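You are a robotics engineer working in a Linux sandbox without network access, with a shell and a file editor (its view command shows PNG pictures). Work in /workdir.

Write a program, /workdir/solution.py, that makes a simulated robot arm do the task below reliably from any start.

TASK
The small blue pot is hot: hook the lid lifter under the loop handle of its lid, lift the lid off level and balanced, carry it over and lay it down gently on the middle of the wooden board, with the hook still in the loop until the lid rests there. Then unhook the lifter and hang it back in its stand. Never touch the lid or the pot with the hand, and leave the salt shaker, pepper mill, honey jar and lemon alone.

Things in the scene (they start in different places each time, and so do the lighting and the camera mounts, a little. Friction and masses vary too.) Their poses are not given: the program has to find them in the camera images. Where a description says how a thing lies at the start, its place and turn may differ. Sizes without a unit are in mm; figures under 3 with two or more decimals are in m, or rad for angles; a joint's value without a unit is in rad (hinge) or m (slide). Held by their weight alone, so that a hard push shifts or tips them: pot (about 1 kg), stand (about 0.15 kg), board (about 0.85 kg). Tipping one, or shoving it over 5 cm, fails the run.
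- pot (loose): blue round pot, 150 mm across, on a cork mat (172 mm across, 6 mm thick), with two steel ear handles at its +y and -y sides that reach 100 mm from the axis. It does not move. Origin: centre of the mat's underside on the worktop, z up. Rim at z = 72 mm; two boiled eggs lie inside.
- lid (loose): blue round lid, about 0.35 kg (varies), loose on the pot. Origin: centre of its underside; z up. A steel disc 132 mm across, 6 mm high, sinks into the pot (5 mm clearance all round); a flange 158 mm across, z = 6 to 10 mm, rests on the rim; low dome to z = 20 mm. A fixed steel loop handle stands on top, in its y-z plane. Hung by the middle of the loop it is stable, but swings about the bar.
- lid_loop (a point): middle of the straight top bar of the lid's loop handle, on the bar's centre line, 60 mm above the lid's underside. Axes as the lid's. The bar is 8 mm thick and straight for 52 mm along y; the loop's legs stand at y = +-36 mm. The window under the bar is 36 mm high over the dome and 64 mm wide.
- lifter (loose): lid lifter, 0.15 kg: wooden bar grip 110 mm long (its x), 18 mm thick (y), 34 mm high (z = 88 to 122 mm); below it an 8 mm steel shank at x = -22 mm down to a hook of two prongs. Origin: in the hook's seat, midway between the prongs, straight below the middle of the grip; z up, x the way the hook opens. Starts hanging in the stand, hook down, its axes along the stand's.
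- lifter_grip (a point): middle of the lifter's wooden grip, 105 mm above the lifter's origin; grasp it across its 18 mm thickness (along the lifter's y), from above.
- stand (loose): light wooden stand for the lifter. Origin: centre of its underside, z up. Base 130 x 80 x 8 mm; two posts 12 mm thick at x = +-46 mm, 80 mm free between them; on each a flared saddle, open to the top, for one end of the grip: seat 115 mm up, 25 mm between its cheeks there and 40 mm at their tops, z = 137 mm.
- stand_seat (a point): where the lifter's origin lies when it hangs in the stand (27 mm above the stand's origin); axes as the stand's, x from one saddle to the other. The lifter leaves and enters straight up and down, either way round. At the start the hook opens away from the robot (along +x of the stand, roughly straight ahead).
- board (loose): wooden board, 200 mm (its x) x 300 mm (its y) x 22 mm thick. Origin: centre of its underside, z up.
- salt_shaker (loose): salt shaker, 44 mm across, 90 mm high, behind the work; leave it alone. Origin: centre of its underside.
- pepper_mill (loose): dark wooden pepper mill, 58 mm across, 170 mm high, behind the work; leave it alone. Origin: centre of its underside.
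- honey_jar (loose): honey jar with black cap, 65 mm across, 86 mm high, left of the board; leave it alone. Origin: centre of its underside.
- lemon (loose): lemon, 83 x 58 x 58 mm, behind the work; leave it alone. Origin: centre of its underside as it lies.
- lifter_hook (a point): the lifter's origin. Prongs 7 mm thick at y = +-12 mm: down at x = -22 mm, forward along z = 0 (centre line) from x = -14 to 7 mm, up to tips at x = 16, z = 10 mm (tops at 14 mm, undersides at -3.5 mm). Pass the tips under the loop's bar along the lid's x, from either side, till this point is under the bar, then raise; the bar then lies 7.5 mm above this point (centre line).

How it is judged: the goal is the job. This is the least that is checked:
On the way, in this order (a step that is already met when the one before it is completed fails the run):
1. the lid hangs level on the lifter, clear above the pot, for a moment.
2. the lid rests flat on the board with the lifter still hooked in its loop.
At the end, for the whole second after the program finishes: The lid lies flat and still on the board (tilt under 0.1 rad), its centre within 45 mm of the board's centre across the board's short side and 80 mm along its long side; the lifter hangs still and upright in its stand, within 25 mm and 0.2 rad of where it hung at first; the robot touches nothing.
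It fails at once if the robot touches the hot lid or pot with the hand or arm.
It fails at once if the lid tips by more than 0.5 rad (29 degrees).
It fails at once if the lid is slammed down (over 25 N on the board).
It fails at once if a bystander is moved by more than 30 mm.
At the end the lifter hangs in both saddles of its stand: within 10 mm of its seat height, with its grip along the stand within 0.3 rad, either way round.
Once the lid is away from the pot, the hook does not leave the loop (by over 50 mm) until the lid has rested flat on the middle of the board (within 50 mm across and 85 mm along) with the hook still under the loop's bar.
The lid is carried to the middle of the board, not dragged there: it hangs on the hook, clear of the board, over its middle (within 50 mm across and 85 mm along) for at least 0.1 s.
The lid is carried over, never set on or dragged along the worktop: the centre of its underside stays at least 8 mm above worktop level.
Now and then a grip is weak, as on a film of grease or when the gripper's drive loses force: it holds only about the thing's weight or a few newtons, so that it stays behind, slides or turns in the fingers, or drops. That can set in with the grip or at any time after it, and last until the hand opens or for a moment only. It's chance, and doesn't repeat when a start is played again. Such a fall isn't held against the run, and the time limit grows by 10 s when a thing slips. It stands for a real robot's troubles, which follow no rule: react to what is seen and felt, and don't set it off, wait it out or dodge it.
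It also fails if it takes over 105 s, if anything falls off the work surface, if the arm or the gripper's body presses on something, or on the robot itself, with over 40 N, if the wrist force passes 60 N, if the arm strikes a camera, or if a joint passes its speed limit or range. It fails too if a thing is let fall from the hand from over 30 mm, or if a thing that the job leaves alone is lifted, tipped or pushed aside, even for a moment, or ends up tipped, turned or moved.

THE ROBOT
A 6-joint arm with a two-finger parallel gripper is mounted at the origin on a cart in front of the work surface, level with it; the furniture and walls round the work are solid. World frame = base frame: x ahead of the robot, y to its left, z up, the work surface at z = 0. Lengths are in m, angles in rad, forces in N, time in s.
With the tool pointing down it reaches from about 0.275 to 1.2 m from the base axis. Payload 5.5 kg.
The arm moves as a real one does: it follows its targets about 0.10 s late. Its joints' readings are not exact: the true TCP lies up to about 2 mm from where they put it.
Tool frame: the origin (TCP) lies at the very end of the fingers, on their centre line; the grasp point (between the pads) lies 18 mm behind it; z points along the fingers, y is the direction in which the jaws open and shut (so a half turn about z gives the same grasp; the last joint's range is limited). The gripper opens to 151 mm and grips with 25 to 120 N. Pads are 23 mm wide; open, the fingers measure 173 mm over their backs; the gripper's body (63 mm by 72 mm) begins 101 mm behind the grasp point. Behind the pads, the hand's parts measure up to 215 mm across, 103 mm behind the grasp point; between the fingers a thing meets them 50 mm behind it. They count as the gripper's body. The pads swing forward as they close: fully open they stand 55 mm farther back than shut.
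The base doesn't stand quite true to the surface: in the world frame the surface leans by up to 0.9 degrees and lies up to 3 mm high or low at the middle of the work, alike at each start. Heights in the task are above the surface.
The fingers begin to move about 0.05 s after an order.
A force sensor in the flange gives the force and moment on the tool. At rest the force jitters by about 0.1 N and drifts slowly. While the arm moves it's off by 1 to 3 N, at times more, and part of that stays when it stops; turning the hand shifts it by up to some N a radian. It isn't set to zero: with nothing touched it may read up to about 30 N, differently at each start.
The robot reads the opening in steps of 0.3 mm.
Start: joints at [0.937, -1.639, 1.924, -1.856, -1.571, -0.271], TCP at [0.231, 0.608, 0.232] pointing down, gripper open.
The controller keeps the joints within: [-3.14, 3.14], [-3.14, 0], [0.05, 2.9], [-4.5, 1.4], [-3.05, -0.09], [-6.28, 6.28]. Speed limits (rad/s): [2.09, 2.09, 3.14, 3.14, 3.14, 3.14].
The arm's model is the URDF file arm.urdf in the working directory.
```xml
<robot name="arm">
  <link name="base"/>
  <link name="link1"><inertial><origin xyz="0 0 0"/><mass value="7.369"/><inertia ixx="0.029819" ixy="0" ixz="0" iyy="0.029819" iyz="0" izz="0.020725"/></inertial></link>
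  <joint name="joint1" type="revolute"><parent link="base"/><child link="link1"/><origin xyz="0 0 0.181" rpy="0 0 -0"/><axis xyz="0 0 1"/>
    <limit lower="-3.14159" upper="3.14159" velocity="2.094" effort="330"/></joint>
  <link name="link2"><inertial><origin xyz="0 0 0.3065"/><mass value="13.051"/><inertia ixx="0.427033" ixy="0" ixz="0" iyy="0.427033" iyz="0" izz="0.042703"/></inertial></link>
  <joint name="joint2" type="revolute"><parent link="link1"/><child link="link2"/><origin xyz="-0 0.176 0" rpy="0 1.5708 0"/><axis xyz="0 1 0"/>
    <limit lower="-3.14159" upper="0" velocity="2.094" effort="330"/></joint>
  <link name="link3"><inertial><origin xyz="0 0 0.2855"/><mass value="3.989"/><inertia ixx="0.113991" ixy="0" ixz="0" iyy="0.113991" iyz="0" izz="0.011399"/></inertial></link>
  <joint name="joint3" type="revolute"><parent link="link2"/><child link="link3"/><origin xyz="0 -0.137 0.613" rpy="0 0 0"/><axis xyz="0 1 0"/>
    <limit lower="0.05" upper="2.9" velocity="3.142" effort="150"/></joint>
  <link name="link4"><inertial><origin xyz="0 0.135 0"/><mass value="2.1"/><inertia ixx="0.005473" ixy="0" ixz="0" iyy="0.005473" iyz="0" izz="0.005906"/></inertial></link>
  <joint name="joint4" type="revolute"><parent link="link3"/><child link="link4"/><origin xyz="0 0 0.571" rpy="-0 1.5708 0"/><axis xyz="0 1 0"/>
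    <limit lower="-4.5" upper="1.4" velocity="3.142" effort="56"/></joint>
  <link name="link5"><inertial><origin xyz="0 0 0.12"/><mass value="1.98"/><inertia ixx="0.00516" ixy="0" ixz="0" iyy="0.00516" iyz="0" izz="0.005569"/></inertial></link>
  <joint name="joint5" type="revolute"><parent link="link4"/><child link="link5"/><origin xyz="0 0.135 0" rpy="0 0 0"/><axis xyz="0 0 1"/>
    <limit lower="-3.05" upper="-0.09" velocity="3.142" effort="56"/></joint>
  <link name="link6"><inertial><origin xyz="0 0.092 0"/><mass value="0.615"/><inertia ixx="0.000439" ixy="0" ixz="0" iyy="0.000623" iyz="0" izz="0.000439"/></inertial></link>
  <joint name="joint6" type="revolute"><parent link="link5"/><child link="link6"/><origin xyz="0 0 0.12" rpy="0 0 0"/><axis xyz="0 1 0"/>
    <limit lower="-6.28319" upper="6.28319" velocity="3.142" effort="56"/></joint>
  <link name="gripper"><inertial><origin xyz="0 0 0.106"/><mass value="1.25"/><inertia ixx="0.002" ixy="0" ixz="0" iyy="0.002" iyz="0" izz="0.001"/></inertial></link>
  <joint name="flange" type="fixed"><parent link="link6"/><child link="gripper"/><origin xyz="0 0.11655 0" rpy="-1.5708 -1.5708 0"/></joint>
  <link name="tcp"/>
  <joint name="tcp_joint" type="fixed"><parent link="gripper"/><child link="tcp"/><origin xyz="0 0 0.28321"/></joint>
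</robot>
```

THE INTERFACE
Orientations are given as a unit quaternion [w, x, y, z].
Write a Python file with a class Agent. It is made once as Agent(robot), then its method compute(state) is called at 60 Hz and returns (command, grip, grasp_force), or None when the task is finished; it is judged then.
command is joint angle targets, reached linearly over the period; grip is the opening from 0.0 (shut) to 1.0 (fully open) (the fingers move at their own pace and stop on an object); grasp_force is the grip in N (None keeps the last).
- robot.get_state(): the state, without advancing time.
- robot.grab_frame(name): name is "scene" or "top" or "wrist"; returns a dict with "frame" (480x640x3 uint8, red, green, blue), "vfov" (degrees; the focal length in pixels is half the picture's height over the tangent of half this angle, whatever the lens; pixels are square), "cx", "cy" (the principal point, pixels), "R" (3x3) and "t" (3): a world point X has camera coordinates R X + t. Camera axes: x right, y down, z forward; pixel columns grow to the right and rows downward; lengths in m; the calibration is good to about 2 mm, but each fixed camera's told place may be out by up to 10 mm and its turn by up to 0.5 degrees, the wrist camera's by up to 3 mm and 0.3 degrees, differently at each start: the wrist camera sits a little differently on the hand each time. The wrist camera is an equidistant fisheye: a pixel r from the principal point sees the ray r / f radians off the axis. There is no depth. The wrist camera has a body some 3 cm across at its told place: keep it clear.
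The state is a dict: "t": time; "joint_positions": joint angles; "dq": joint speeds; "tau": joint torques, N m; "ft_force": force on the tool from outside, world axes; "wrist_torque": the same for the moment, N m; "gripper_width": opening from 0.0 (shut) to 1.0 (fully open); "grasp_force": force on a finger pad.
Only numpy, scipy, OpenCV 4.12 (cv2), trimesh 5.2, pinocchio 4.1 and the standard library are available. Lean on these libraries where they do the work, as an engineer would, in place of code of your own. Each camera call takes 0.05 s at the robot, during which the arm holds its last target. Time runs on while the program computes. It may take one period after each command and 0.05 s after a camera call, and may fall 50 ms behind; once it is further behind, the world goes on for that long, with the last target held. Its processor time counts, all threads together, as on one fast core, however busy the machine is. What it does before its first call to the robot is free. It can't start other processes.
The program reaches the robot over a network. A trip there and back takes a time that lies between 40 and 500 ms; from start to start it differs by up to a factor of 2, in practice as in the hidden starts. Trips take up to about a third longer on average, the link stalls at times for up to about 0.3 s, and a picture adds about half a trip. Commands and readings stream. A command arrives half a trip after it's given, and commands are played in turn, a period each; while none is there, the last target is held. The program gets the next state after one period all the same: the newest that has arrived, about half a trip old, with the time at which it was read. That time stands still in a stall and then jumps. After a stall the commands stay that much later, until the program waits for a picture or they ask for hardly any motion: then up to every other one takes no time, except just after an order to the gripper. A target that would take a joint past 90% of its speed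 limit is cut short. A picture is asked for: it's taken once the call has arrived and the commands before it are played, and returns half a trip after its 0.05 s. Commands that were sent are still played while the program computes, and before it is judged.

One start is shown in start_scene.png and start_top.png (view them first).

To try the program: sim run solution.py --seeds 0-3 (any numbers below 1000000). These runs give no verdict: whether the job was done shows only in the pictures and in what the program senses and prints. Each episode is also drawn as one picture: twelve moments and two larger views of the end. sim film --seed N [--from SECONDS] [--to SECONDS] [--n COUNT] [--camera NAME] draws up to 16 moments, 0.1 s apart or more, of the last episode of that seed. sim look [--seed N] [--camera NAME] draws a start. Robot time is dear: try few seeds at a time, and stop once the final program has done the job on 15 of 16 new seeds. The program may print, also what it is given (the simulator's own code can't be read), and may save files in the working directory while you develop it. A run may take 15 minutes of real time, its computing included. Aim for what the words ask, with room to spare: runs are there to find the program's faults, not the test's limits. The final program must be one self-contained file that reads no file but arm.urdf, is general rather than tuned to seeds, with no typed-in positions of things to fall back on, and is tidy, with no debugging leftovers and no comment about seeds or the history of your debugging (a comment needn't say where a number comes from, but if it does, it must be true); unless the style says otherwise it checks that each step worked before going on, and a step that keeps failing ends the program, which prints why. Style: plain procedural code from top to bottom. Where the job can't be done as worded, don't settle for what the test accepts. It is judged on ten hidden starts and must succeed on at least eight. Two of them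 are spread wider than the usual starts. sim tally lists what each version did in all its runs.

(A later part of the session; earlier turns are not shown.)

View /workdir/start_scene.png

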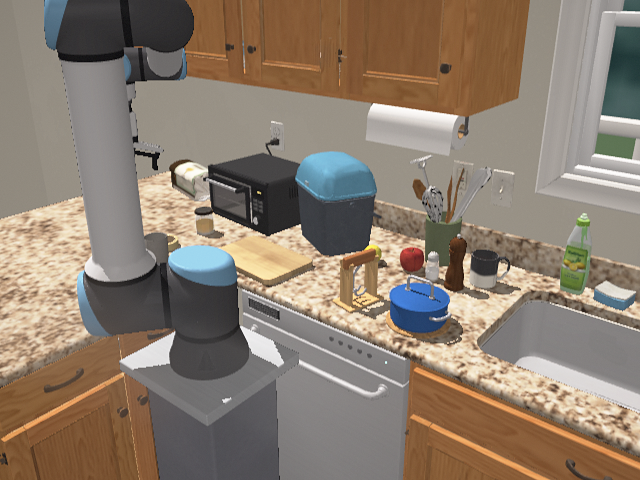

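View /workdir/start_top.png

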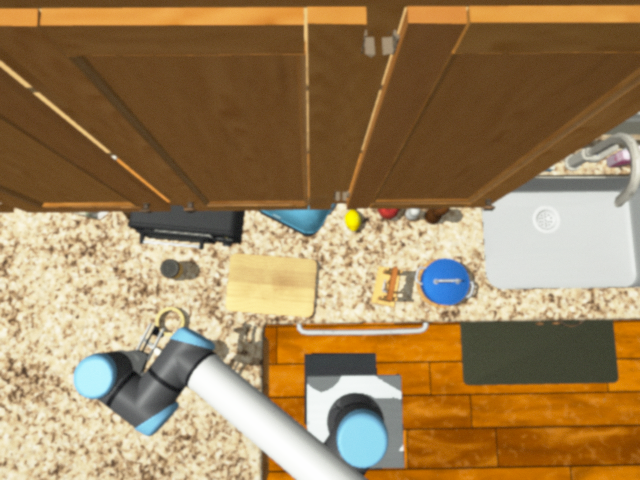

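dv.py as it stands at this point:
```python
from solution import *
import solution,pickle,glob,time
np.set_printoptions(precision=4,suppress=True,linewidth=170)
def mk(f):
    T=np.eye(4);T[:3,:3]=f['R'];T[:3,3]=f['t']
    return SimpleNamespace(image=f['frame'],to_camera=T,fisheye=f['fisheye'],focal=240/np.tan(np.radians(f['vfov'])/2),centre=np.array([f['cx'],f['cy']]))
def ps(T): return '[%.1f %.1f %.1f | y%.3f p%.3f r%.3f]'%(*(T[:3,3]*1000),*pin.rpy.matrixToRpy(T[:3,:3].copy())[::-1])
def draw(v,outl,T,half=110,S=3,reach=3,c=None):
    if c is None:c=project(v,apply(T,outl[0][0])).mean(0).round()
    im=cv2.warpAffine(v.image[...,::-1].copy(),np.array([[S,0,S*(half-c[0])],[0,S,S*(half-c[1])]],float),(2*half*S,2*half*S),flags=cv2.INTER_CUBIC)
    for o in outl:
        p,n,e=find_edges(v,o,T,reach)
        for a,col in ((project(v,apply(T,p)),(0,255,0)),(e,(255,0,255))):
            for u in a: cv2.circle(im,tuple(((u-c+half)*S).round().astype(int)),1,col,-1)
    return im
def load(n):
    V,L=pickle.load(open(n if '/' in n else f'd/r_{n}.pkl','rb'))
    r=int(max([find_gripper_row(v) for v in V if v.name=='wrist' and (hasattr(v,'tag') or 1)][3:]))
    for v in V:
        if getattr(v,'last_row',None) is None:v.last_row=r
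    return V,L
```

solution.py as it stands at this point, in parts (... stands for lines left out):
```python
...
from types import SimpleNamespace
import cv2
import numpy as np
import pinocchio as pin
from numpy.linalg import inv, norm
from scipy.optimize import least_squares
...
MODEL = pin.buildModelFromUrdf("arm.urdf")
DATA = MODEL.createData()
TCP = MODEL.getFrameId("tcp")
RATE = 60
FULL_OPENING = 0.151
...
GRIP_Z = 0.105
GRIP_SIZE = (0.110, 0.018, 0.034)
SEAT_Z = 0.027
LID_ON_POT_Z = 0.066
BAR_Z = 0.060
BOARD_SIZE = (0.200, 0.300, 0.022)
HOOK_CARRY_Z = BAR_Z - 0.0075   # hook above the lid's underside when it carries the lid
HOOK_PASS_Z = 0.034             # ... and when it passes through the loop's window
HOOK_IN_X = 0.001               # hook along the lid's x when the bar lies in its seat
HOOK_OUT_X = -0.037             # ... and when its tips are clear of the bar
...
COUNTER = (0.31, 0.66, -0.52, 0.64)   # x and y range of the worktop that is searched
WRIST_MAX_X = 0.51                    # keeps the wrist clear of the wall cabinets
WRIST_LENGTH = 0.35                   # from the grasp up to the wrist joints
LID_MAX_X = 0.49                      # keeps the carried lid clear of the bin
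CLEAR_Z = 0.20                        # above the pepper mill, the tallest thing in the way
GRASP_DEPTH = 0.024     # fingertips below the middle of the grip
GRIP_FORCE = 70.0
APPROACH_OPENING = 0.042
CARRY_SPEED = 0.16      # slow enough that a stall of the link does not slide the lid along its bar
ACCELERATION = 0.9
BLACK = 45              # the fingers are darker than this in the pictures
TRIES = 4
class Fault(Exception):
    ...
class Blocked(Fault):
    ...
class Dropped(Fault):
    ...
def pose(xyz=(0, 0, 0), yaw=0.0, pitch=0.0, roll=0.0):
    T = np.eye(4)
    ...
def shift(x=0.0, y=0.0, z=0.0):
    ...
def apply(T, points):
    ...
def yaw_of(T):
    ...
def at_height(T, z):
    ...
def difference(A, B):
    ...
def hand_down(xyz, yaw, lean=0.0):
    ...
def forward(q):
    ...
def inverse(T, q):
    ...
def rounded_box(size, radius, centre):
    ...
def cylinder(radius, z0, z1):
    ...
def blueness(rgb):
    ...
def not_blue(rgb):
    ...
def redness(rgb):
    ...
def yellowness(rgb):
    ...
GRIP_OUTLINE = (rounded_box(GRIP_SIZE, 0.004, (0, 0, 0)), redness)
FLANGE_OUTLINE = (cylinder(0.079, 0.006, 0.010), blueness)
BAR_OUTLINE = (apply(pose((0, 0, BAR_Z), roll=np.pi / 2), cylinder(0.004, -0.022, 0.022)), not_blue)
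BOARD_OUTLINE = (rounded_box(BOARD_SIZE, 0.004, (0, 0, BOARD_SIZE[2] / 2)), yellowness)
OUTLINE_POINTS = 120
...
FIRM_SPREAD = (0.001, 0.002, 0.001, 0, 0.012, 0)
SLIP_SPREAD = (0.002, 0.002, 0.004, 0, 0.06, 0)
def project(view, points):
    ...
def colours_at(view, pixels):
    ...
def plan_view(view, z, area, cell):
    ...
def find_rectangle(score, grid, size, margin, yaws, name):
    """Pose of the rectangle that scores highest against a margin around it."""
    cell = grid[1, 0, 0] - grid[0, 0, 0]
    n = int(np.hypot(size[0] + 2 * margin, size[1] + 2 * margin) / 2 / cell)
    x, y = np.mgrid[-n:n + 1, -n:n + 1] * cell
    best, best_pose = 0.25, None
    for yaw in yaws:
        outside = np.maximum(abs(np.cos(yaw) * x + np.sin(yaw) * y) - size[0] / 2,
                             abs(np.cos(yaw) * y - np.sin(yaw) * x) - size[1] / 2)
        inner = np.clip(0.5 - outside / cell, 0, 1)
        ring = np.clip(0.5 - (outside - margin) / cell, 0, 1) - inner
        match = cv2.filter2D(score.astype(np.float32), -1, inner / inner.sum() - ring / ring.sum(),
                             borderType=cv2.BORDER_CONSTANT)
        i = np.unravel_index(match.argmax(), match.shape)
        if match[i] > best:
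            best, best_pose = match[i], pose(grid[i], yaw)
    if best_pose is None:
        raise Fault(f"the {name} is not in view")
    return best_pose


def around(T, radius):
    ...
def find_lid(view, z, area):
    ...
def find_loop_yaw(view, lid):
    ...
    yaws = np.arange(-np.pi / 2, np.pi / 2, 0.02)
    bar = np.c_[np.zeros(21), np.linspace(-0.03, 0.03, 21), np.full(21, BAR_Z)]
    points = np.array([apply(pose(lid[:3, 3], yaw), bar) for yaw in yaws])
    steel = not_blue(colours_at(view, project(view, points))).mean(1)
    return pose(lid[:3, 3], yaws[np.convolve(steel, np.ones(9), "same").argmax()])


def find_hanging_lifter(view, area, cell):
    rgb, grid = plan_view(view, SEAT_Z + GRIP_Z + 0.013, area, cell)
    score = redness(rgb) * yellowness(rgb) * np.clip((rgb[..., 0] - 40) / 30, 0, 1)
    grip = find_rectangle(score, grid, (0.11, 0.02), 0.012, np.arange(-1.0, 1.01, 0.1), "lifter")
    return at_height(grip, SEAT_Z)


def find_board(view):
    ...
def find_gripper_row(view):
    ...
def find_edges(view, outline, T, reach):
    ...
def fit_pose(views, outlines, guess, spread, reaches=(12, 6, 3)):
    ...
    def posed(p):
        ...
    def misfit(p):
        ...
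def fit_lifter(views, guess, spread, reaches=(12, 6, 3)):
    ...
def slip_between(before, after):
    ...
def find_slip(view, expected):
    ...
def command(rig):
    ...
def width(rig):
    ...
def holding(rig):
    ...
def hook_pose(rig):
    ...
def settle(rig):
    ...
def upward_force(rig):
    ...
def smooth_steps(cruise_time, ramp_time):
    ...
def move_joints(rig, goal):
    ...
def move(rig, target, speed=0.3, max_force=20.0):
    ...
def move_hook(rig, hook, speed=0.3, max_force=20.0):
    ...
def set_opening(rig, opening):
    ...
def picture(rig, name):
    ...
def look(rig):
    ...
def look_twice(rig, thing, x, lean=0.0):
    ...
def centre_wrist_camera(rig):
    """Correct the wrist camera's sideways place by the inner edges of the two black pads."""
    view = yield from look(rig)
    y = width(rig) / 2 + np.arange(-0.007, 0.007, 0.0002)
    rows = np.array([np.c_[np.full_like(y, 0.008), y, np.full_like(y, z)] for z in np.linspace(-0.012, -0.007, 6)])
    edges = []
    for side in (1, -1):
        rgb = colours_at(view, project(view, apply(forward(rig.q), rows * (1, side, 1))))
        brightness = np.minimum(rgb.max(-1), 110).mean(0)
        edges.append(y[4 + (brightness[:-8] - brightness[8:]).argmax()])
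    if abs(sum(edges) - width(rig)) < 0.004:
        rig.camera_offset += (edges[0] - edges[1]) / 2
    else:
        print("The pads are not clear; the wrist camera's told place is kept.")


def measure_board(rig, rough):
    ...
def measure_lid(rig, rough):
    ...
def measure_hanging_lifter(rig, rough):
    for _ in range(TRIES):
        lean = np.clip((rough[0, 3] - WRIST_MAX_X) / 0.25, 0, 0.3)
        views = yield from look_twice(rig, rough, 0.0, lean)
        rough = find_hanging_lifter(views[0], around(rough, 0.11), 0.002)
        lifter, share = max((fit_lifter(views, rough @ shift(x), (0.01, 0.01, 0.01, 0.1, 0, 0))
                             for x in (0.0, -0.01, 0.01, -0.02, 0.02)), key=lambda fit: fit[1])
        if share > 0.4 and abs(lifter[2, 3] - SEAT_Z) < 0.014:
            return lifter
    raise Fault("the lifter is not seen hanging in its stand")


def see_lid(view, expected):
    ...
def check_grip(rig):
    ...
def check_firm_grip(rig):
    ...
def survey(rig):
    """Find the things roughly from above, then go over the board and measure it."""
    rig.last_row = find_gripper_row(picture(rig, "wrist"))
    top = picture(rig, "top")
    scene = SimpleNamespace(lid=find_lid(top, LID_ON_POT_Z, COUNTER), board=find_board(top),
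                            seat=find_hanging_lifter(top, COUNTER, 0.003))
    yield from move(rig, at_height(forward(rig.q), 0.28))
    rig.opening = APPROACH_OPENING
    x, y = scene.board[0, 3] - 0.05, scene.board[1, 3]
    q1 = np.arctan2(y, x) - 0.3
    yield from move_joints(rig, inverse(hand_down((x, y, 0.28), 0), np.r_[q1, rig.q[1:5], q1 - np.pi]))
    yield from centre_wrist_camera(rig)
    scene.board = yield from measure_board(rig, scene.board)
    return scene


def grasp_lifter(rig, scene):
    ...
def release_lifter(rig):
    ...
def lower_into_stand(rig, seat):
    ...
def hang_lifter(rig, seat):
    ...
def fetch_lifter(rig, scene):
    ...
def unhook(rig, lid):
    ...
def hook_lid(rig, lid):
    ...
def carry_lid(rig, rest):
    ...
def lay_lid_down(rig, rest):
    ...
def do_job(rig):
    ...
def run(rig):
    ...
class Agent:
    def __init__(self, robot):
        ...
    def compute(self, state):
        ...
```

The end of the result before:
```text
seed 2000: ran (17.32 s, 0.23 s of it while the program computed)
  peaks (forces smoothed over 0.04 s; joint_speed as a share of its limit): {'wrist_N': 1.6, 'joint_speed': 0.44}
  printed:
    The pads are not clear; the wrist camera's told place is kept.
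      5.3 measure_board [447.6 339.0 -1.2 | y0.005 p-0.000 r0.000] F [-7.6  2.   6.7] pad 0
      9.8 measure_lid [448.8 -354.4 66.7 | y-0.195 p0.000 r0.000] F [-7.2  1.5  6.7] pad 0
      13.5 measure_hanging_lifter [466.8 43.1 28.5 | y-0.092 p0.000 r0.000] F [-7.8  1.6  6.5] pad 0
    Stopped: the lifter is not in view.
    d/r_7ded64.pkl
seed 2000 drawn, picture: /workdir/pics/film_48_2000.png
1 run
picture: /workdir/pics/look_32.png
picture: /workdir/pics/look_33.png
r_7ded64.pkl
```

```bash
cd /workdir; cat > t8.py <<'E'
from dv import *
import solution as S
G=shift(z=GRIP_Z)
def margins(view,area,cell,sf,size=(.11,.02),m=.012):
    rgb,grid=plan_view(view,SEAT_Z+GRIP_Z+.013,area,cell);sc=sf(rgb).astype(np.float32)
    n=int(np.hypot(size[0]+2*m,size[1]+2*m)/2/cell);x,y=np.mgrid[-n:n+1,-n:n+1]*cell;M=None
    for yaw in np.arange(-1,1.01,.1):
        o=np.maximum(abs(np.cos(yaw)*x+np.sin(yaw)*y)-size[0]/2,abs(np.cos(yaw)*y-np.sin(yaw)*x)-size[1]/2)
        i=np.clip(.5-o/cell,0,1);r=np.clip(.5-(o-m)/cell,0,1)-i
        a=cv2.filter2D(sc,-1,i/i.sum()-r/r.sum(),borderType=cv2.BORDER_CONSTANT);M=a if M is None else np.maximum(M,a)
    k=np.unravel_index(M.argmax(),M.shape);far=np.linalg.norm(grid-grid[k],axis=2)>.06
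    return '%.2f/%.2f(%d,%d)'%(M[k],M[far].max(),*(grid[k][:2]*1e3))
cur=lambda rgb: redness(rgb)*yellowness(rgb)*np.clip((rgb[...,0]-40)/30,0,1)
if __name__=='__main__':
  V,L=load('7ded64')
  cv2.imwrite('m.png',np.hstack([cv2.resize(V[i].image[130:370,190:430,::-1],None,fx=2.5,fy=2.5) for i in (2,6,8)]))
  for n in sorted(glob.glob('d/r_*')):
    V,L=load(n);top=[v for v in V if v.name=='top'][0];r=find_hanging_lifter(top,COUNTER,.003)
    W=[v for v in V if v.name=='wrist' and not hasattr(v,'tag') and abs(forward(v.q)[2,3]-.21)<.001 and norm((forward(v.q)-r)[:2,3])<.09]
    print(n[4:10],margins(top,COUNTER,.003,cur),*[margins(v,around(r,.11),.002,cur) for v in W[:4]])
  for i in range(32,75):
    top.image=cv2.imread(f'pics/look_{i}.png')[...,::-1].copy();print(i,margins(top,COUNTER,.003,cur),ps(find_lid(top,.066,COUNTER))[:13],ps(find_board(top))[:13],end=' ||\n'[:3+(i%2)])
E
python3 t8.py
```

View /workdir/m.png

```text
0285aa 0.51/0.23(436,-376) 0.55/0.29(434,-380) 0.54/0.22(432,-380)
06884c 0.50/0.20(436,-100) 0.53/0.24(438,-100) 0.55/0.23(438,-98) 0.55/0.22(438,-98) 0.53/0.24(438,-100)
0896f9 0.49/0.25(456,32) 0.44/0.17(450,28) 0.40/0.18(448,28)
0b88fe 0.44/0.20(499,-7) 0.53/0.21(505,-21) 0.52/0.21(505,-19) 0.52/0.21(505,-21) 0.52/0.22(505,-21)
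11d78f 0.58/0.24(550,-319) 0.52/0.35(576,-321) 0.44/0.23(558,-328)
194697 0.63/0.28(412,-67) 0.62/0.26(424,-84) 0.52/0.23(426,-87)
20b327 0.63/0.28(412,-67) 0.62/0.25(424,-84) 0.53/0.24(424,-87)
2176ea 0.51/0.23(436,-376) 0.55/0.29(434,-380) 0.54/0.22(432,-380)
245454 0.48/0.24(433,-223) 0.50/0.25(427,-241) 0.50/0.22(427,-243) 0.50/0.24(427,-243) 0.53/0.24(427,-243)
288e9c 0.44/0.34(508,-22) 0.44/0.19(516,-16) 0.41/0.20(516,-16) 0.44/0.19(516,-16) 0.41/0.20(514,-16)
2938b6 0.46/0.20(433,-349) 0.46/0.20(451,-359) 0.49/0.20(449,-359)
32f8f9 0.64/0.28(430,-250) 0.56/0.26(434,-250) 0.56/0.28(434,-250)
38df87 0.59/0.29(451,41) 0.58/0.23(453,41) 0.57/0.23(453,39)
3c502c 0.51/0.19(445,-313) 0.51/0.20(457,-297) 0.50/0.19(457,-297) 0.49/0.19(457,-297) 0.50/0.19(457,-297)
426da4 0.43/0.16(484,-325) 0.49/0.21(486,-321) 0.49/0.20(486,-321)
4a0c95 0.46/0.25(565,-364) 0.49/0.25(552,-370) 0.52/0.25(552,-372) 0.50/0.23(552,-370) 0.53/0.25(552,-372)
76b59c 0.52/0.20(571,-376) 0.59/0.32(585,-382) 0.59/0.33(585,-382) 0.60/0.33(585,-382) 0.59/0.33(585,-382)
7ded64 0.54/0.26(465,50) 0.40/0.17(465,44) 0.25/0.12(468,44) 0.22/0.10(470,42) 0.43/0.18(465,44)
984a9e 0.57/0.22(412,-108) 0.64/0.25(428,-102) 0.61/0.25(430,-100) 0.58/0.25(430,-100) 0.65/0.24(430,-102)
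b80a28 0.60/0.22(436,-322) 0.43/0.20(452,-329) 0.37/0.19(450,-329) 0.45/0.21(450,-329) 0.33/0.16(450,-329)
bdf482 0.57/0.23(478,-7) 0.52/0.23(478,-9) 0.48/0.19(478,-9)
bf38a6 0.51/0.20(571,-376) 0.54/0.24(563,-382) 0.54/0.23(561,-382) 0.57/0.24(558,-382) 0.58/0.24(565,-382)
c57798 0.59/0.24(532,56) 0.44/0.17(534,36) 0.36/0.19(534,36) 0.39/0.18(534,36) 0.45/0.18(534,36)
d7653c 0.68/0.26(430,-358) 0.64/0.30(428,-350) 0.62/0.31(428,-350) 0.63/0.30(428,-350) 0.63/0.31(428,-350)
e799b5 0.51/0.21(465,97) 0.56/0.22(465,89) 0.52/0.21(465,87)
eca79c 0.58/0.24(550,-319) 0.51/0.36(576,-321) 0.44/0.24(558,-328) 0.52/0.37(576,-323) 0.47/0.23(554,-330)
ef9bac 0.50/0.20(529,26) 0.41/0.19(535,36) 0.49/0.20(531,36)
f9f483 0.50/0.41(547,-376) 0.50/0.29(567,-380) 0.53/0.26(565,-380)
32 0.55/0.30(469,56) [466.0 -332.0 [445.0 350.0  ||33 0.47/0.20(499,29) [498.0 -320.0 [455.0 340.0  ||
34 0.47/0.23(472,-259) [510.0 -12.0  [420.0 265.0  ||35 0.52/0.22(478,-51) [526.0 -248.0 [470.0 175.0  ||
36 0.44/0.41(456,-108) [510.0 -348.0 [465.0 235.0  ||37 0.44/0.34(469,-70) [454.0 -352.0 [490.0 355.0  ||
38 0.51/0.20(475,-91) [506.0 -356.0 [455.0 355.0  ||39 0.43/0.20(550,-334) [470.0 -76.0  [460.0 390.0  ||
40 0.51/0.22(472,-25) [418.0 -312.0 [460.0 260.0  ||41 0.55/0.24(508,-19) [470.0 -232.0 [450.0 305.0  ||
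42 0.49/0.29(442,-283) [510.0 84.0 6 [440.0 390.0  ||43 0.58/0.22(427,-118) [498.0 -356.0 [490.0 270.0  ||
44 0.52/0.28(535,-376) [478.0 32.0 6 [490.0 340.0  ||45 0.58/0.22(433,-382) [422.0 32.0 6 [440.0 335.0  ||
46 0.48/0.18(544,-322) [462.0 8.0 66 [445.0 350.0  ||47 0.55/0.22(490,-328) [462.0 -92.0  [445.0 310.0  ||
48 0.60/0.34(445,-295) [502.0 -92.0  [465.0 320.0  ||49 0.51/0.21(462,-16) [522.0 -268.0 [490.0 305.0  ||
50 0.52/0.23(526,-406) [538.0 -56.0  [480.0 290.0  ||51 0.53/0.34(544,-352) [494.0 -112.0 [455.0 400.0  ||
52 0.41/0.24(484,20) [438.0 -328.0 [445.0 275.0  ||53 0.44/0.19(532,-178) [494.0 64.0 6 [475.0 375.0  ||
54 0.58/0.24(493,-31) [450.0 -216.0 [450.0 270.0  ||55 0.53/0.27(475,-7) [466.0 -240.0 [465.0 240.0  ||
56 0.64/0.30(502,-57) [454.0 -328.0 [475.0 425.0  ||57 0.54/0.24(430,23) [498.0 -324.0 [465.0 295.0  ||
58 0.62/0.28(445,-79) [510.0 -344.0 [480.0 270.0  ||59 0.53/0.34(475,-4) [486.0 -336.0 [480.0 240.0  ||
60 0.54/0.34(436,-337) [462.0 4.0 66 [470.0 330.0  ||61 0.65/0.32(436,-244) [466.0 -60.0  [440.0 255.0  ||
62 0.58/0.22(574,-361) [514.0 48.0 6 [435.0 340.0  ||63 0.57/0.29(475,-337) [506.0 12.0 6 [475.0 275.0  ||
64 0.51/0.23(514,-103) [462.0 -352.0 [400.0 245.0  ||65 0.60/0.24(436,-231) [458.0 32.0 6 [425.0 400.0  ||
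66 0.61/0.23(451,-67) [430.0 -240.0 [445.0 260.0  ||67 0.45/0.18(490,-214) [462.0 -32.0  [445.0 270.0  ||
68 0.45/0.23(442,26) [494.0 -200.0 [435.0 295.0  ||69 0.47/0.18(430,-322) [462.0 -56.0  [425.0 225.0  ||
70 0.42/0.28(456,-37) [442.0 -240.0 [475.0 250.0  ||71 0.56/0.26(484,-57) [458.0 -272.0 [425.0 220.0  ||
72 0.46/0.32(481,-114) [506.0 -400.0 [485.0 305.0  ||73 0.42/0.19(433,131) [498.0 -220.0 [435.0 375.0  ||
74 0.47/0.19(526,131) [502.0 -216.0 [435.0 365.0  ||
```

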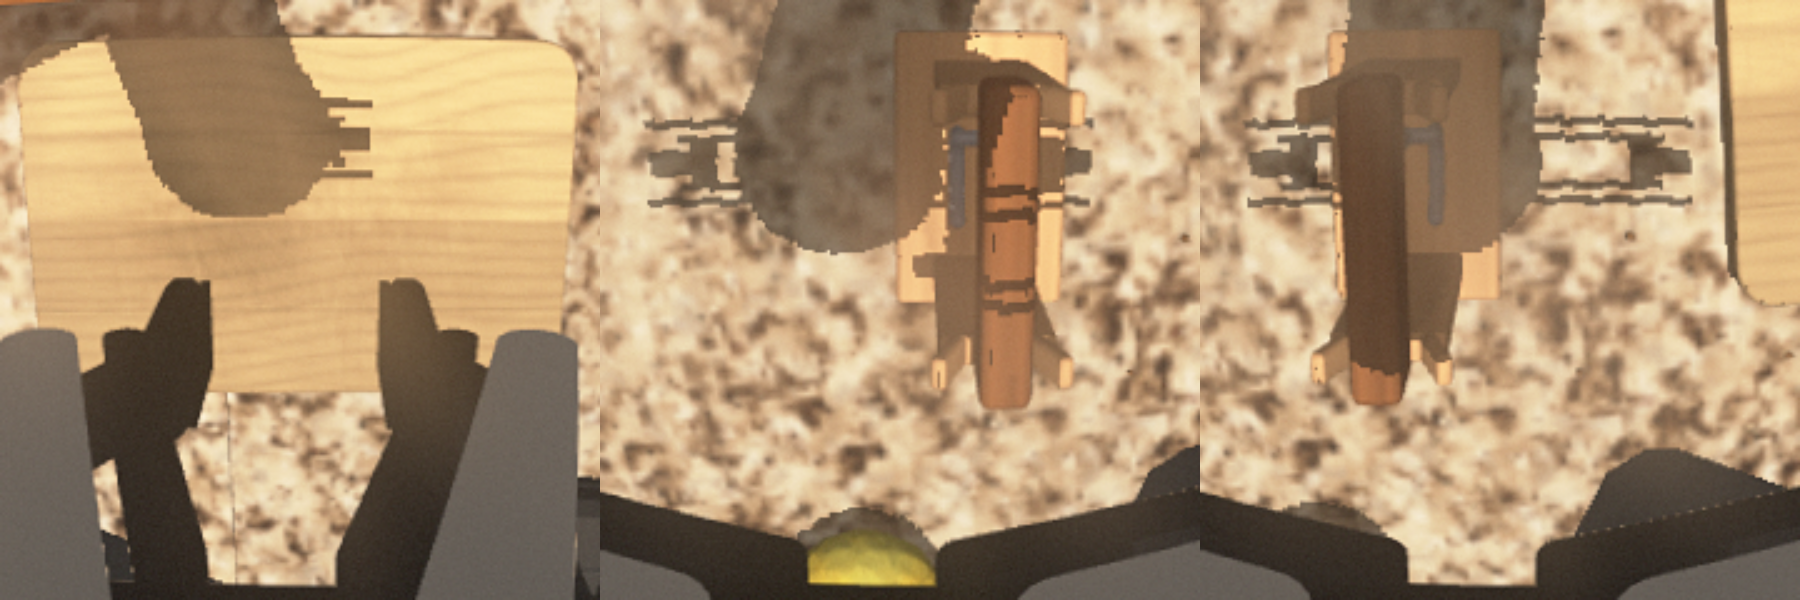

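```bash
cd /workdir; cat > t9.py <<'E'
from t8 import *
import re
tops=[[v for v in load(n)[0] if v.name=='top'][0] for n in sorted(glob.glob('d/r_*'))]
import copy
for i in list(range(1,7))+list(range(8,75)):
    t=copy.copy(tops[0]);t.image=cv2.imread(f'pics/look_{i}.png')[...,::-1].copy();tops.append(t)
def mk2(a,b,clip):
    return lambda rgb: np.clip(redness(rgb)*clip,0,1.2)*yellowness(rgb)*np.clip((rgb[...,0]-a)/b,0,1)
for name,f in (('cur',cur),('70/40',mk2(70,40,1)),('80/60',mk2(80,60,1)),('100/60',mk2(100,60,1))):
    R=[[float(x) for x in re.split('[/(,)]',margins(t,COUNTER,.003,f))[:4]] for t in tops];R=np.array(R)
    if name=='cur':R0=R
    k=np.argsort(R[:,0]/R[:,1])[:6];print(name,'min',R[:,0].min(),[(int(i),*R[i,:2].tolist()) for i in k],'moved',(np.abs(R-R0)[:,2:].max(1)>15).sum())
    if name=='cur':cv2.imwrite('m.png',np.vstack([np.hstack([cv2.resize(tops[i].image[180:330,280:530,::-1],None,fx=2.5,fy=2.5) for i in k[j:j+3]]) for j in (0,3)]))
E
python3 t9.py
```

View /workdir/m.png

```text
cur min 0.4 [(27, 0.5, 0.41), (77, 0.52, 0.42), (38, 0.51, 0.41), (9, 0.44, 0.34), (63, 0.44, 0.31), (41, 0.54, 0.38)] moved 0
70/40 min 0.4 [(63, 0.44, 0.32), (77, 0.52, 0.36), (62, 0.44, 0.29), (54, 0.5, 0.32), (78, 0.4, 0.25), (51, 0.43, 0.26)] moved 0
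80/60 min 0.4 [(63, 0.44, 0.31), (54, 0.51, 0.33), (62, 0.45, 0.29), (78, 0.4, 0.24), (68, 0.49, 0.29), (96, 0.44, 0.26)] moved 0
100/60 min 0.37 [(54, 0.53, 0.32), (68, 0.49, 0.29), (62, 0.48, 0.28), (40, 0.48, 0.27), (15, 0.47, 0.25), (52, 0.42, 0.22)] moved 0
```

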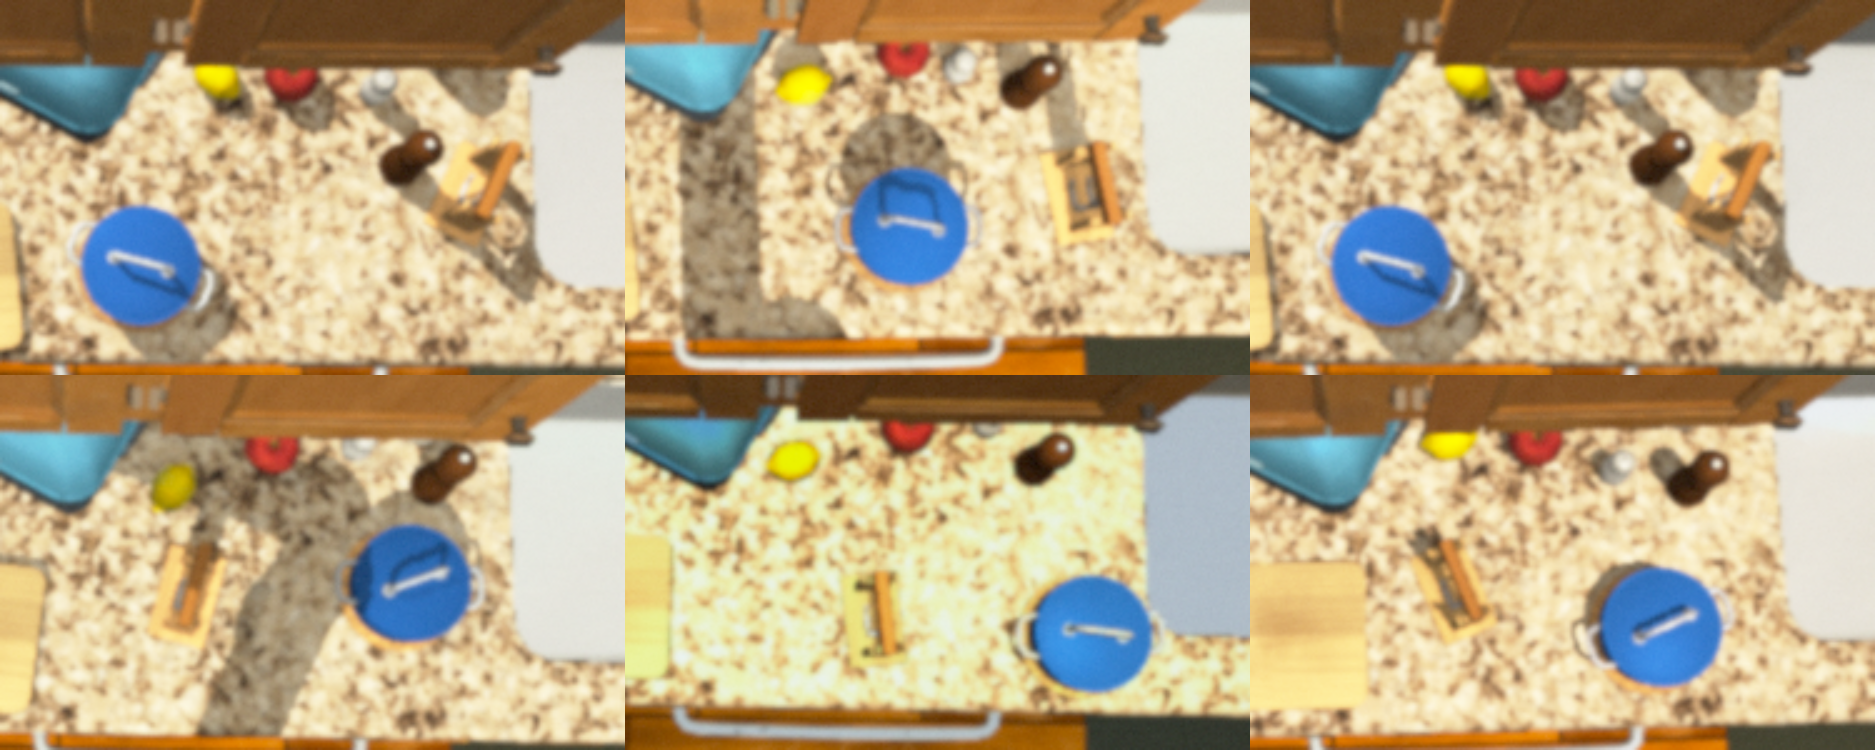

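```bash
cd /workdir; python3 - <<'E'
s=open('solution.py').read()
s=s.replace("best, best_pose = 0.25, None","best, best_pose = 0.1, None")
s=s.replace('''def find_hanging_lifter(view, area, cell):
''','''def find_hanging_lifter(view, area, cell, dark):
    """Rough pose of the lifter in its stand; wood darker than dark, like the pepper mill's, is ignored."""
''').replace("np.clip((rgb[..., 0] - 40) / 30, 0, 1)","np.clip((rgb[..., 0] - dark) / (0.75 * dark), 0, 1)")
s=s.replace("COUNTER, 0.003)","COUNTER, 0.003, dark=80)").replace("0.11), 0.002)","0.11), 0.002, dark=40)")
s=s.replace("np.minimum(rgb.max(-1), 110).mean(0)","np.log(rgb.max(-1) + 30).mean(0)")
open('solution.py','w').write(s)
E
python3 - <<'E'
from dv import *
def pads(view,w,f):
    y=w/2+np.arange(-.007,.007,.0002);rows=np.array([np.c_[np.full_like(y,.008),y,np.full_like(y,z)] for z in np.linspace(-.012,-.007,6)]);e=[]
    for side in(1,-1):
        b=f(colours_at(view,project(view,apply(forward(view.q),rows*(1,side,1)))).max(-1)).mean(0);e.append(y[4+(b[:-8]-b[8:]).argmax()])
    return '%.1f(%.1f)'%((e[0]-e[1])*500,(sum(e)-w)*1e3)
for n in sorted(glob.glob('d/r_*')):
    V,L=load(n)
    if n[4:10] in('20b327','2176ea','194697','0285aa'):continue
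    k=[i for i,v in enumerate(V) if v.name=='top'][0];r=find_hanging_lifter(V[k],COUNTER,.003,80)
    w=[s for s,c in L if s['t']>=V[k+1].t][0]['gripper_width']*.151
    W=[v for v in V if v.name=='wrist' and not hasattr(v,'tag') and abs(forward(v.q)[2,3]-.21)<.001 and norm((forward(v.q)-r)[:2,3])<.1]
    o=[]
    for j in range(0,min(len(W)-1,4),2):
        g=find_hanging_lifter(W[j],around(r,.11),.002,40)
        l,s=max((fit_lifter(W[j:j+2],g@shift(x),(.01,.01,.01,.1,0,0)) for x in (0,-.01,.01,-.02,.02)),key=lambda f:f[1]);o.append(ps(l)[:22]+'%.2f'%s)
    print(n[4:10],pads(V[k+1],w,lambda b:np.minimum(b,110)),pads(V[k+1],w,lambda b:np.log(b+30)),*o)
E
```

```text
06884c 0.7(-1.0) 0.7(-1.0) [438.7 -99.5 29.2 | y-0.99 [438.9 -99.6 29.0 | y-0.99
0896f9 1.8(-0.4) 1.9(-1.0) [449.5 27.5 28.0 | y0.0.64
0b88fe -1.8(-0.8) -1.7(-1.0) [505.2 -20.6 26.7 | y-0.98 [505.0 -20.8 26.6 | y-0.97
11d78f -1.5(-1.0) -1.6(-1.2) [555.8 -329.7 28.6 | y0.87
245454 2.9(-0.2) 2.9(-0.6) [426.8 -242.9 28.9 | y0.94 [426.8 -242.7 29.0 | y0.98
288e9c 0.6(-0.8) 0.7(-1.0) [515.0 -16.0 28.2 | y-0.78 [515.2 -16.3 28.2 | y-0.76
2938b6 0.4(-1.2) 0.5(-1.4) [451.1 -359.6 26.9 | y0.76
32f8f9 -0.2(-0.4) -0.2(-0.4) [432.9 -248.9 30.0 | y0.89
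38df87 1.3(-0.6) 1.4(-0.8) [454.1 39.7 25.9 | y-00.99
3c502c 0.5(-0.2) 0.3(-1.0) [455.2 -297.4 29.7 | y0.72 [456.3 -297.5 28.8 | y0.69
426da4 1.2(-0.0) 1.3(-0.2) [485.3 -321.1 31.1 | y0.98
4a0c95 0.4(-1.6) 0.4(-1.6) [554.3 -372.0 26.9 | y1.00 [554.1 -372.1 26.8 | y0.99
76b59c 0.4(-0.4) 0.5(-0.6) [579.2 -381.9 31.9 | y0.99 [578.9 -382.1 31.9 | y0.98
7ded64 3.1(5.0) 0.1(-1.0) [466.8 43.1 28.5 | y-00.61 [466.4 42.9 29.8 | y-00.50
984a9e -1.2(-0.8) -1.3(-1.4) [431.1 -102.3 25.8 | y0.99 [431.4 -103.0 25.8 | y1.00
b80a28 0.1(-1.0) 0.1(-1.0) [449.8 -329.7 29.8 | y0.99 [449.6 -330.0 29.3 | y0.98
bdf482 -0.2(-0.0) -0.3(-0.2) [477.7 -9.2 28.6 | y0.0.99
bf38a6 0.4(-0.4) 0.5(-0.6) [579.5 -381.8 32.2 | y0.79 [570.0 -382.2 32.2 | y0.86
c57798 1.9(-1.0) 1.9(-1.0) [532.6 35.9 27.7 | y0.0.88 [532.7 35.9 28.1 | y0.0.74
d7653c 0.7(-1.0) 0.8(-1.2) [428.1 -350.5 27.8 | y0.98 [428.5 -350.5 27.7 | y0.98
e799b5 0.1(0.2) 0.1(-0.6) [466.5 88.4 28.7 | y-00.98
eca79c -1.3(-1.0) -1.4(-1.2) [556.0 -329.9 28.6 | y0.88 [556.2 -330.4 27.9 | y0.85
ef9bac 0.4(-0.0) 0.4(-0.4) [533.5 36.1 28.4 | y-00.99
f9f483 1.9(-0.6) 1.8(-1.2) [565.2 -379.1 28.5 | y0.97
```

```bash
cd /workdir; md5sum solution.py; (sim run solution.py --seeds 3000-3007; sim run solution.py --seeds 3008-3015) | grep -vE "drawn|printed" | sed 's/(forces.*limit)//' | cut -c1-130; python3 -c "
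import cv2,glob,numpy as np
F=sorted(glob.glob('pics/film_*_30[01]?.png'),key=lambda f:f[-8:])
I=[cv2.imread(f) for f in F]
I=[np.hstack([i[785:965,190:410],i[865:1045,760:1040]]) for i in I]
cv2.imwrite('m.png',np.vstack([np.hstack(I[k:k+4]) for k in range(0,16,4)]))"
```

View /workdir/m.png

```text
adf483f90229d1576bdb60b16527f3a6  solution.py
seed 3000: ran (71.73 s, 2.13 s of it while the program computed)
  peaks : {'wrist_N': 9.46, 'joint_speed': 0.44}
    Taking the lifter again: the grip has lost force.
    The lifter slid 14 mm and turned 0.01 rad in the fingers.
    Taking the lifter again: the grip has lost force.
    Done: the lid lies on the board and the lifter hangs in its stand.
seed 3001: ran (52.47 s, 1.77 s of it while the program computed)
  peaks : {'wrist_N': 9.1, 'joint_speed': 0.44}
    Done: the lid lies on the board and the lifter hangs in its stand.
seed 3002: ran (54.33 s, 1.81 s of it while the program computed)
  peaks : {'wrist_N': 8.79, 'joint_speed': 0.44}
    Done: the lid lies on the board and the lifter hangs in its stand.
seed 3003: ran (52.15 s, 1.84 s of it while the program computed)
  peaks : {'wrist_N': 9.41, 'joint_speed': 0.44}
    Done: the lid lies on the board and the lifter hangs in its stand.
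seed 3004: ran (55.15 s, 1.72 s of it while the program computed)
  peaks : {'wrist_N': 8.59, 'joint_speed': 0.44}
    Done: the lid lies on the board and the lifter hangs in its stand.
seed 3005: ran (56.89 s, 1.77 s of it while the program computed)
  peaks : {'wrist_N': 8.72, 'joint_speed': 0.44}
    Done: the lid lies on the board and the lifter hangs in its stand.
seed 3006: ran (54.07 s, 1.79 s of it while the program computed)
  peaks : {'wrist_N': 9.13, 'joint_speed': 0.44}
    Done: the lid lies on the board and the lifter hangs in its stand.
seed 3007: ran (69.1 s, 2.08 s of it while the program computed)
  peaks : {'wrist_N': 9.78, 'joint_speed': 0.44}
    The lifter slid 9 mm and turned 0.04 rad in the fingers.
    Taking the lifter again: the grip does not hold.
    The lifter slid 5 mm and turned 0.06 rad in the fingers.
    Done: the lid lies on the board and the lifter hangs in its stand.
8 run
seed 3008: ran (54.6 s, 1.88 s of it while the program computed)
  peaks : {'wrist_N': 7.98, 'joint_speed': 0.44}
    Done: the lid lies on the board and the lifter hangs in its stand.
seed 3009: ran (64.01 s, 2.03 s of it while the program computed)
  peaks : {'wrist_N': 8.2, 'joint_speed': 0.44}
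    Taking the lifter again: the lifter has left the fingers.
    Done: the lid lies on the board and the lifter hangs in its stand.
seed 3010: ran (54.68 s, 1.69 s of it while the program computed)
  peaks : {'wrist_N': 9.17, 'joint_speed': 0.44}
    Done: the lid lies on the board and the lifter hangs in its stand.
seed 3011: ran (51.98 s, 1.71 s of it while the program computed)
  peaks : {'wrist_N': 8.58, 'joint_speed': 0.44}
    Done: the lid lies on the board and the lifter hangs in its stand.
seed 3012: ran (56.6 s, 1.91 s of it while the program computed)
  peaks : {'wrist_N': 8.96, 'joint_speed': 0.44}
    Done: the lid lies on the board and the lifter hangs in its stand.
seed 3013: ran (53.64 s, 1.8 s of it while the program computed)
  peaks : {'wrist_N': 7.5, 'joint_speed': 0.44}
    Done: the lid lies on the board and the lifter hangs in its stand.
seed 3014: ran (52.29 s, 1.92 s of it while the program computed)
  peaks : {'wrist_N': 9.09, 'joint_speed': 0.44}
    Done: the lid lies on the board and the lifter hangs in its stand.
seed 3015: ran (53.53 s, 1.75 s of it while the program computed)
  peaks : {'wrist_N': 9.1, 'joint_speed': 0.44}
    Done: the lid lies on the board and the lifter hangs in its stand.
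8 run
```

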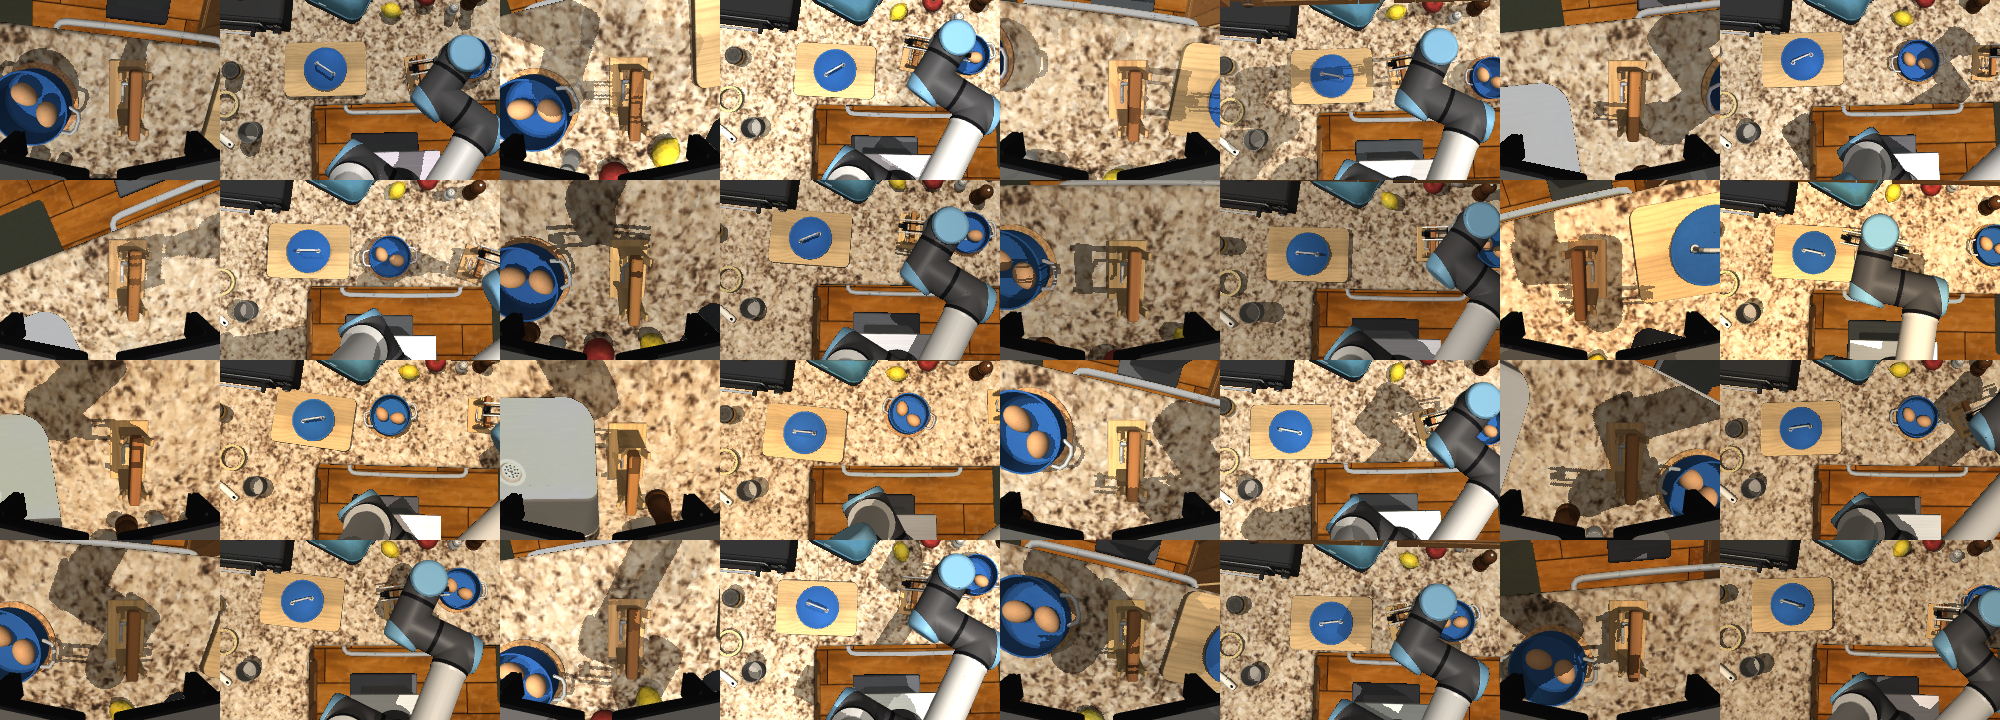

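```bash
cd /workdir; sim film --seed 3009 --from 15.5 --to 20 --n 16 --camera wrist; sim tally solution.py | tail -8; mkdir -p dev_files; mv base.py dev.py dv.py inj*.py k.py part?.py probe*.py t?.py tail.py o?.txt looks.txt m.png d dev_files/; rm -rf __pycache__; ls; md5sum solution.py
```

```text
picture: /workdir/pics/part_1_3009.png
version 6, dev.py: 2 runs, on seeds 10,24; peak wrist force 9 N, highest fall 3 mm, largest shift of a thing to be left alone 1 mm
version 7, inj1.py: 1 runs, on seeds 40; peak wrist force 10 N, highest fall 13 mm, largest shift of a thing to be left alone 2 mm
version 8, inj2.py: 1 runs, on seeds 41; peak wrist force 8 N, highest fall 2 mm, largest shift of a thing to be left alone 2 mm
version 9, dev.py: 8 runs, on seeds 100-107; peak wrist force 10 N, highest fall 1 mm, largest shift of a thing to be left alone 2 mm
version 10, inj1.py: 1 runs, on seeds 41; peak wrist force 8 N, highest fall 5 mm, largest shift of a thing to be left alone 2 mm
version 11, solution.py: 16 runs, on seeds 2000-2015; peak wrist force 15 N, highest fall 1 mm, largest shift of a thing to be left alone 3 mm
version 12, probe2.py: 1 runs, on seeds 2000; peak wrist force 2 N, highest fall 0 mm, largest shift of a thing to be left alone 2 mm
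version 13, solution.py as it stands: 16 runs, on seeds 3000-3015; peak wrist force 10 N, highest fall 19 mm, largest shift of a thing to be left alone 3 mm
arm.urdf
dev_files
pics
solution.py
start_scene.png
start_top.png
adf483f90229d1576bdb60b16527f3a6  solution.py
```

View /workdir/pics/part_1_3009.png

```bash
cd /workdir; sim tally | head -8
```

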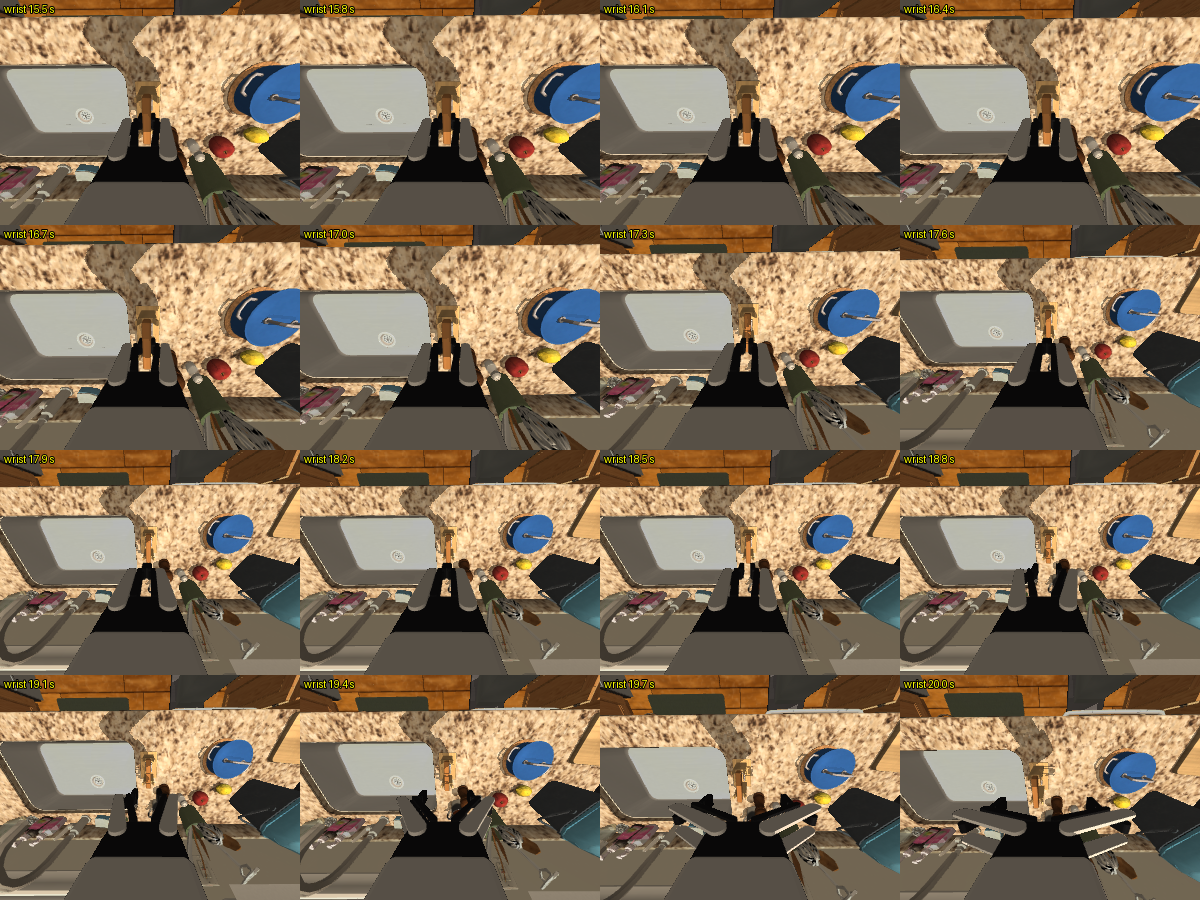

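```text
versions 1-1: 1 runs
version 2, probe1.py: 3 runs, on seeds 23-25; peak wrist force 2 N, highest fall 0 mm, largest shift of a thing to be left alone 2 mm
version 3, dev.py: 2 runs, on seeds 1-2; peak wrist force 9 N, highest fall 0 mm, largest shift of a thing to be left alone 2 mm
version 4, dev.py: 2 runs, on seeds 1-2; peak wrist force 9 N, highest fall 3 mm, largest shift of a thing to be left alone 2 mm
version 5, dev.py: 10 runs, on seeds 3-12; peak wrist force 22 N, highest fall 3 mm, largest shift of a thing to be left alone 2 mm
version 6, dev.py: 2 runs, on seeds 10,24; peak wrist force 9 N, highest fall 3 mm, largest shift of a thing to be left alone 1 mm
version 7, inj1.py: 1 runs, on seeds 40; peak wrist force 10 N, highest fall 13 mm, largest shift of a thing to be left alone 2 mm
version 8, inj2.py: 1 runs, on seeds 41; peak wrist force 8 N, highest fall 2 mm, largest shift of a thing to be left alone 2 mm
```

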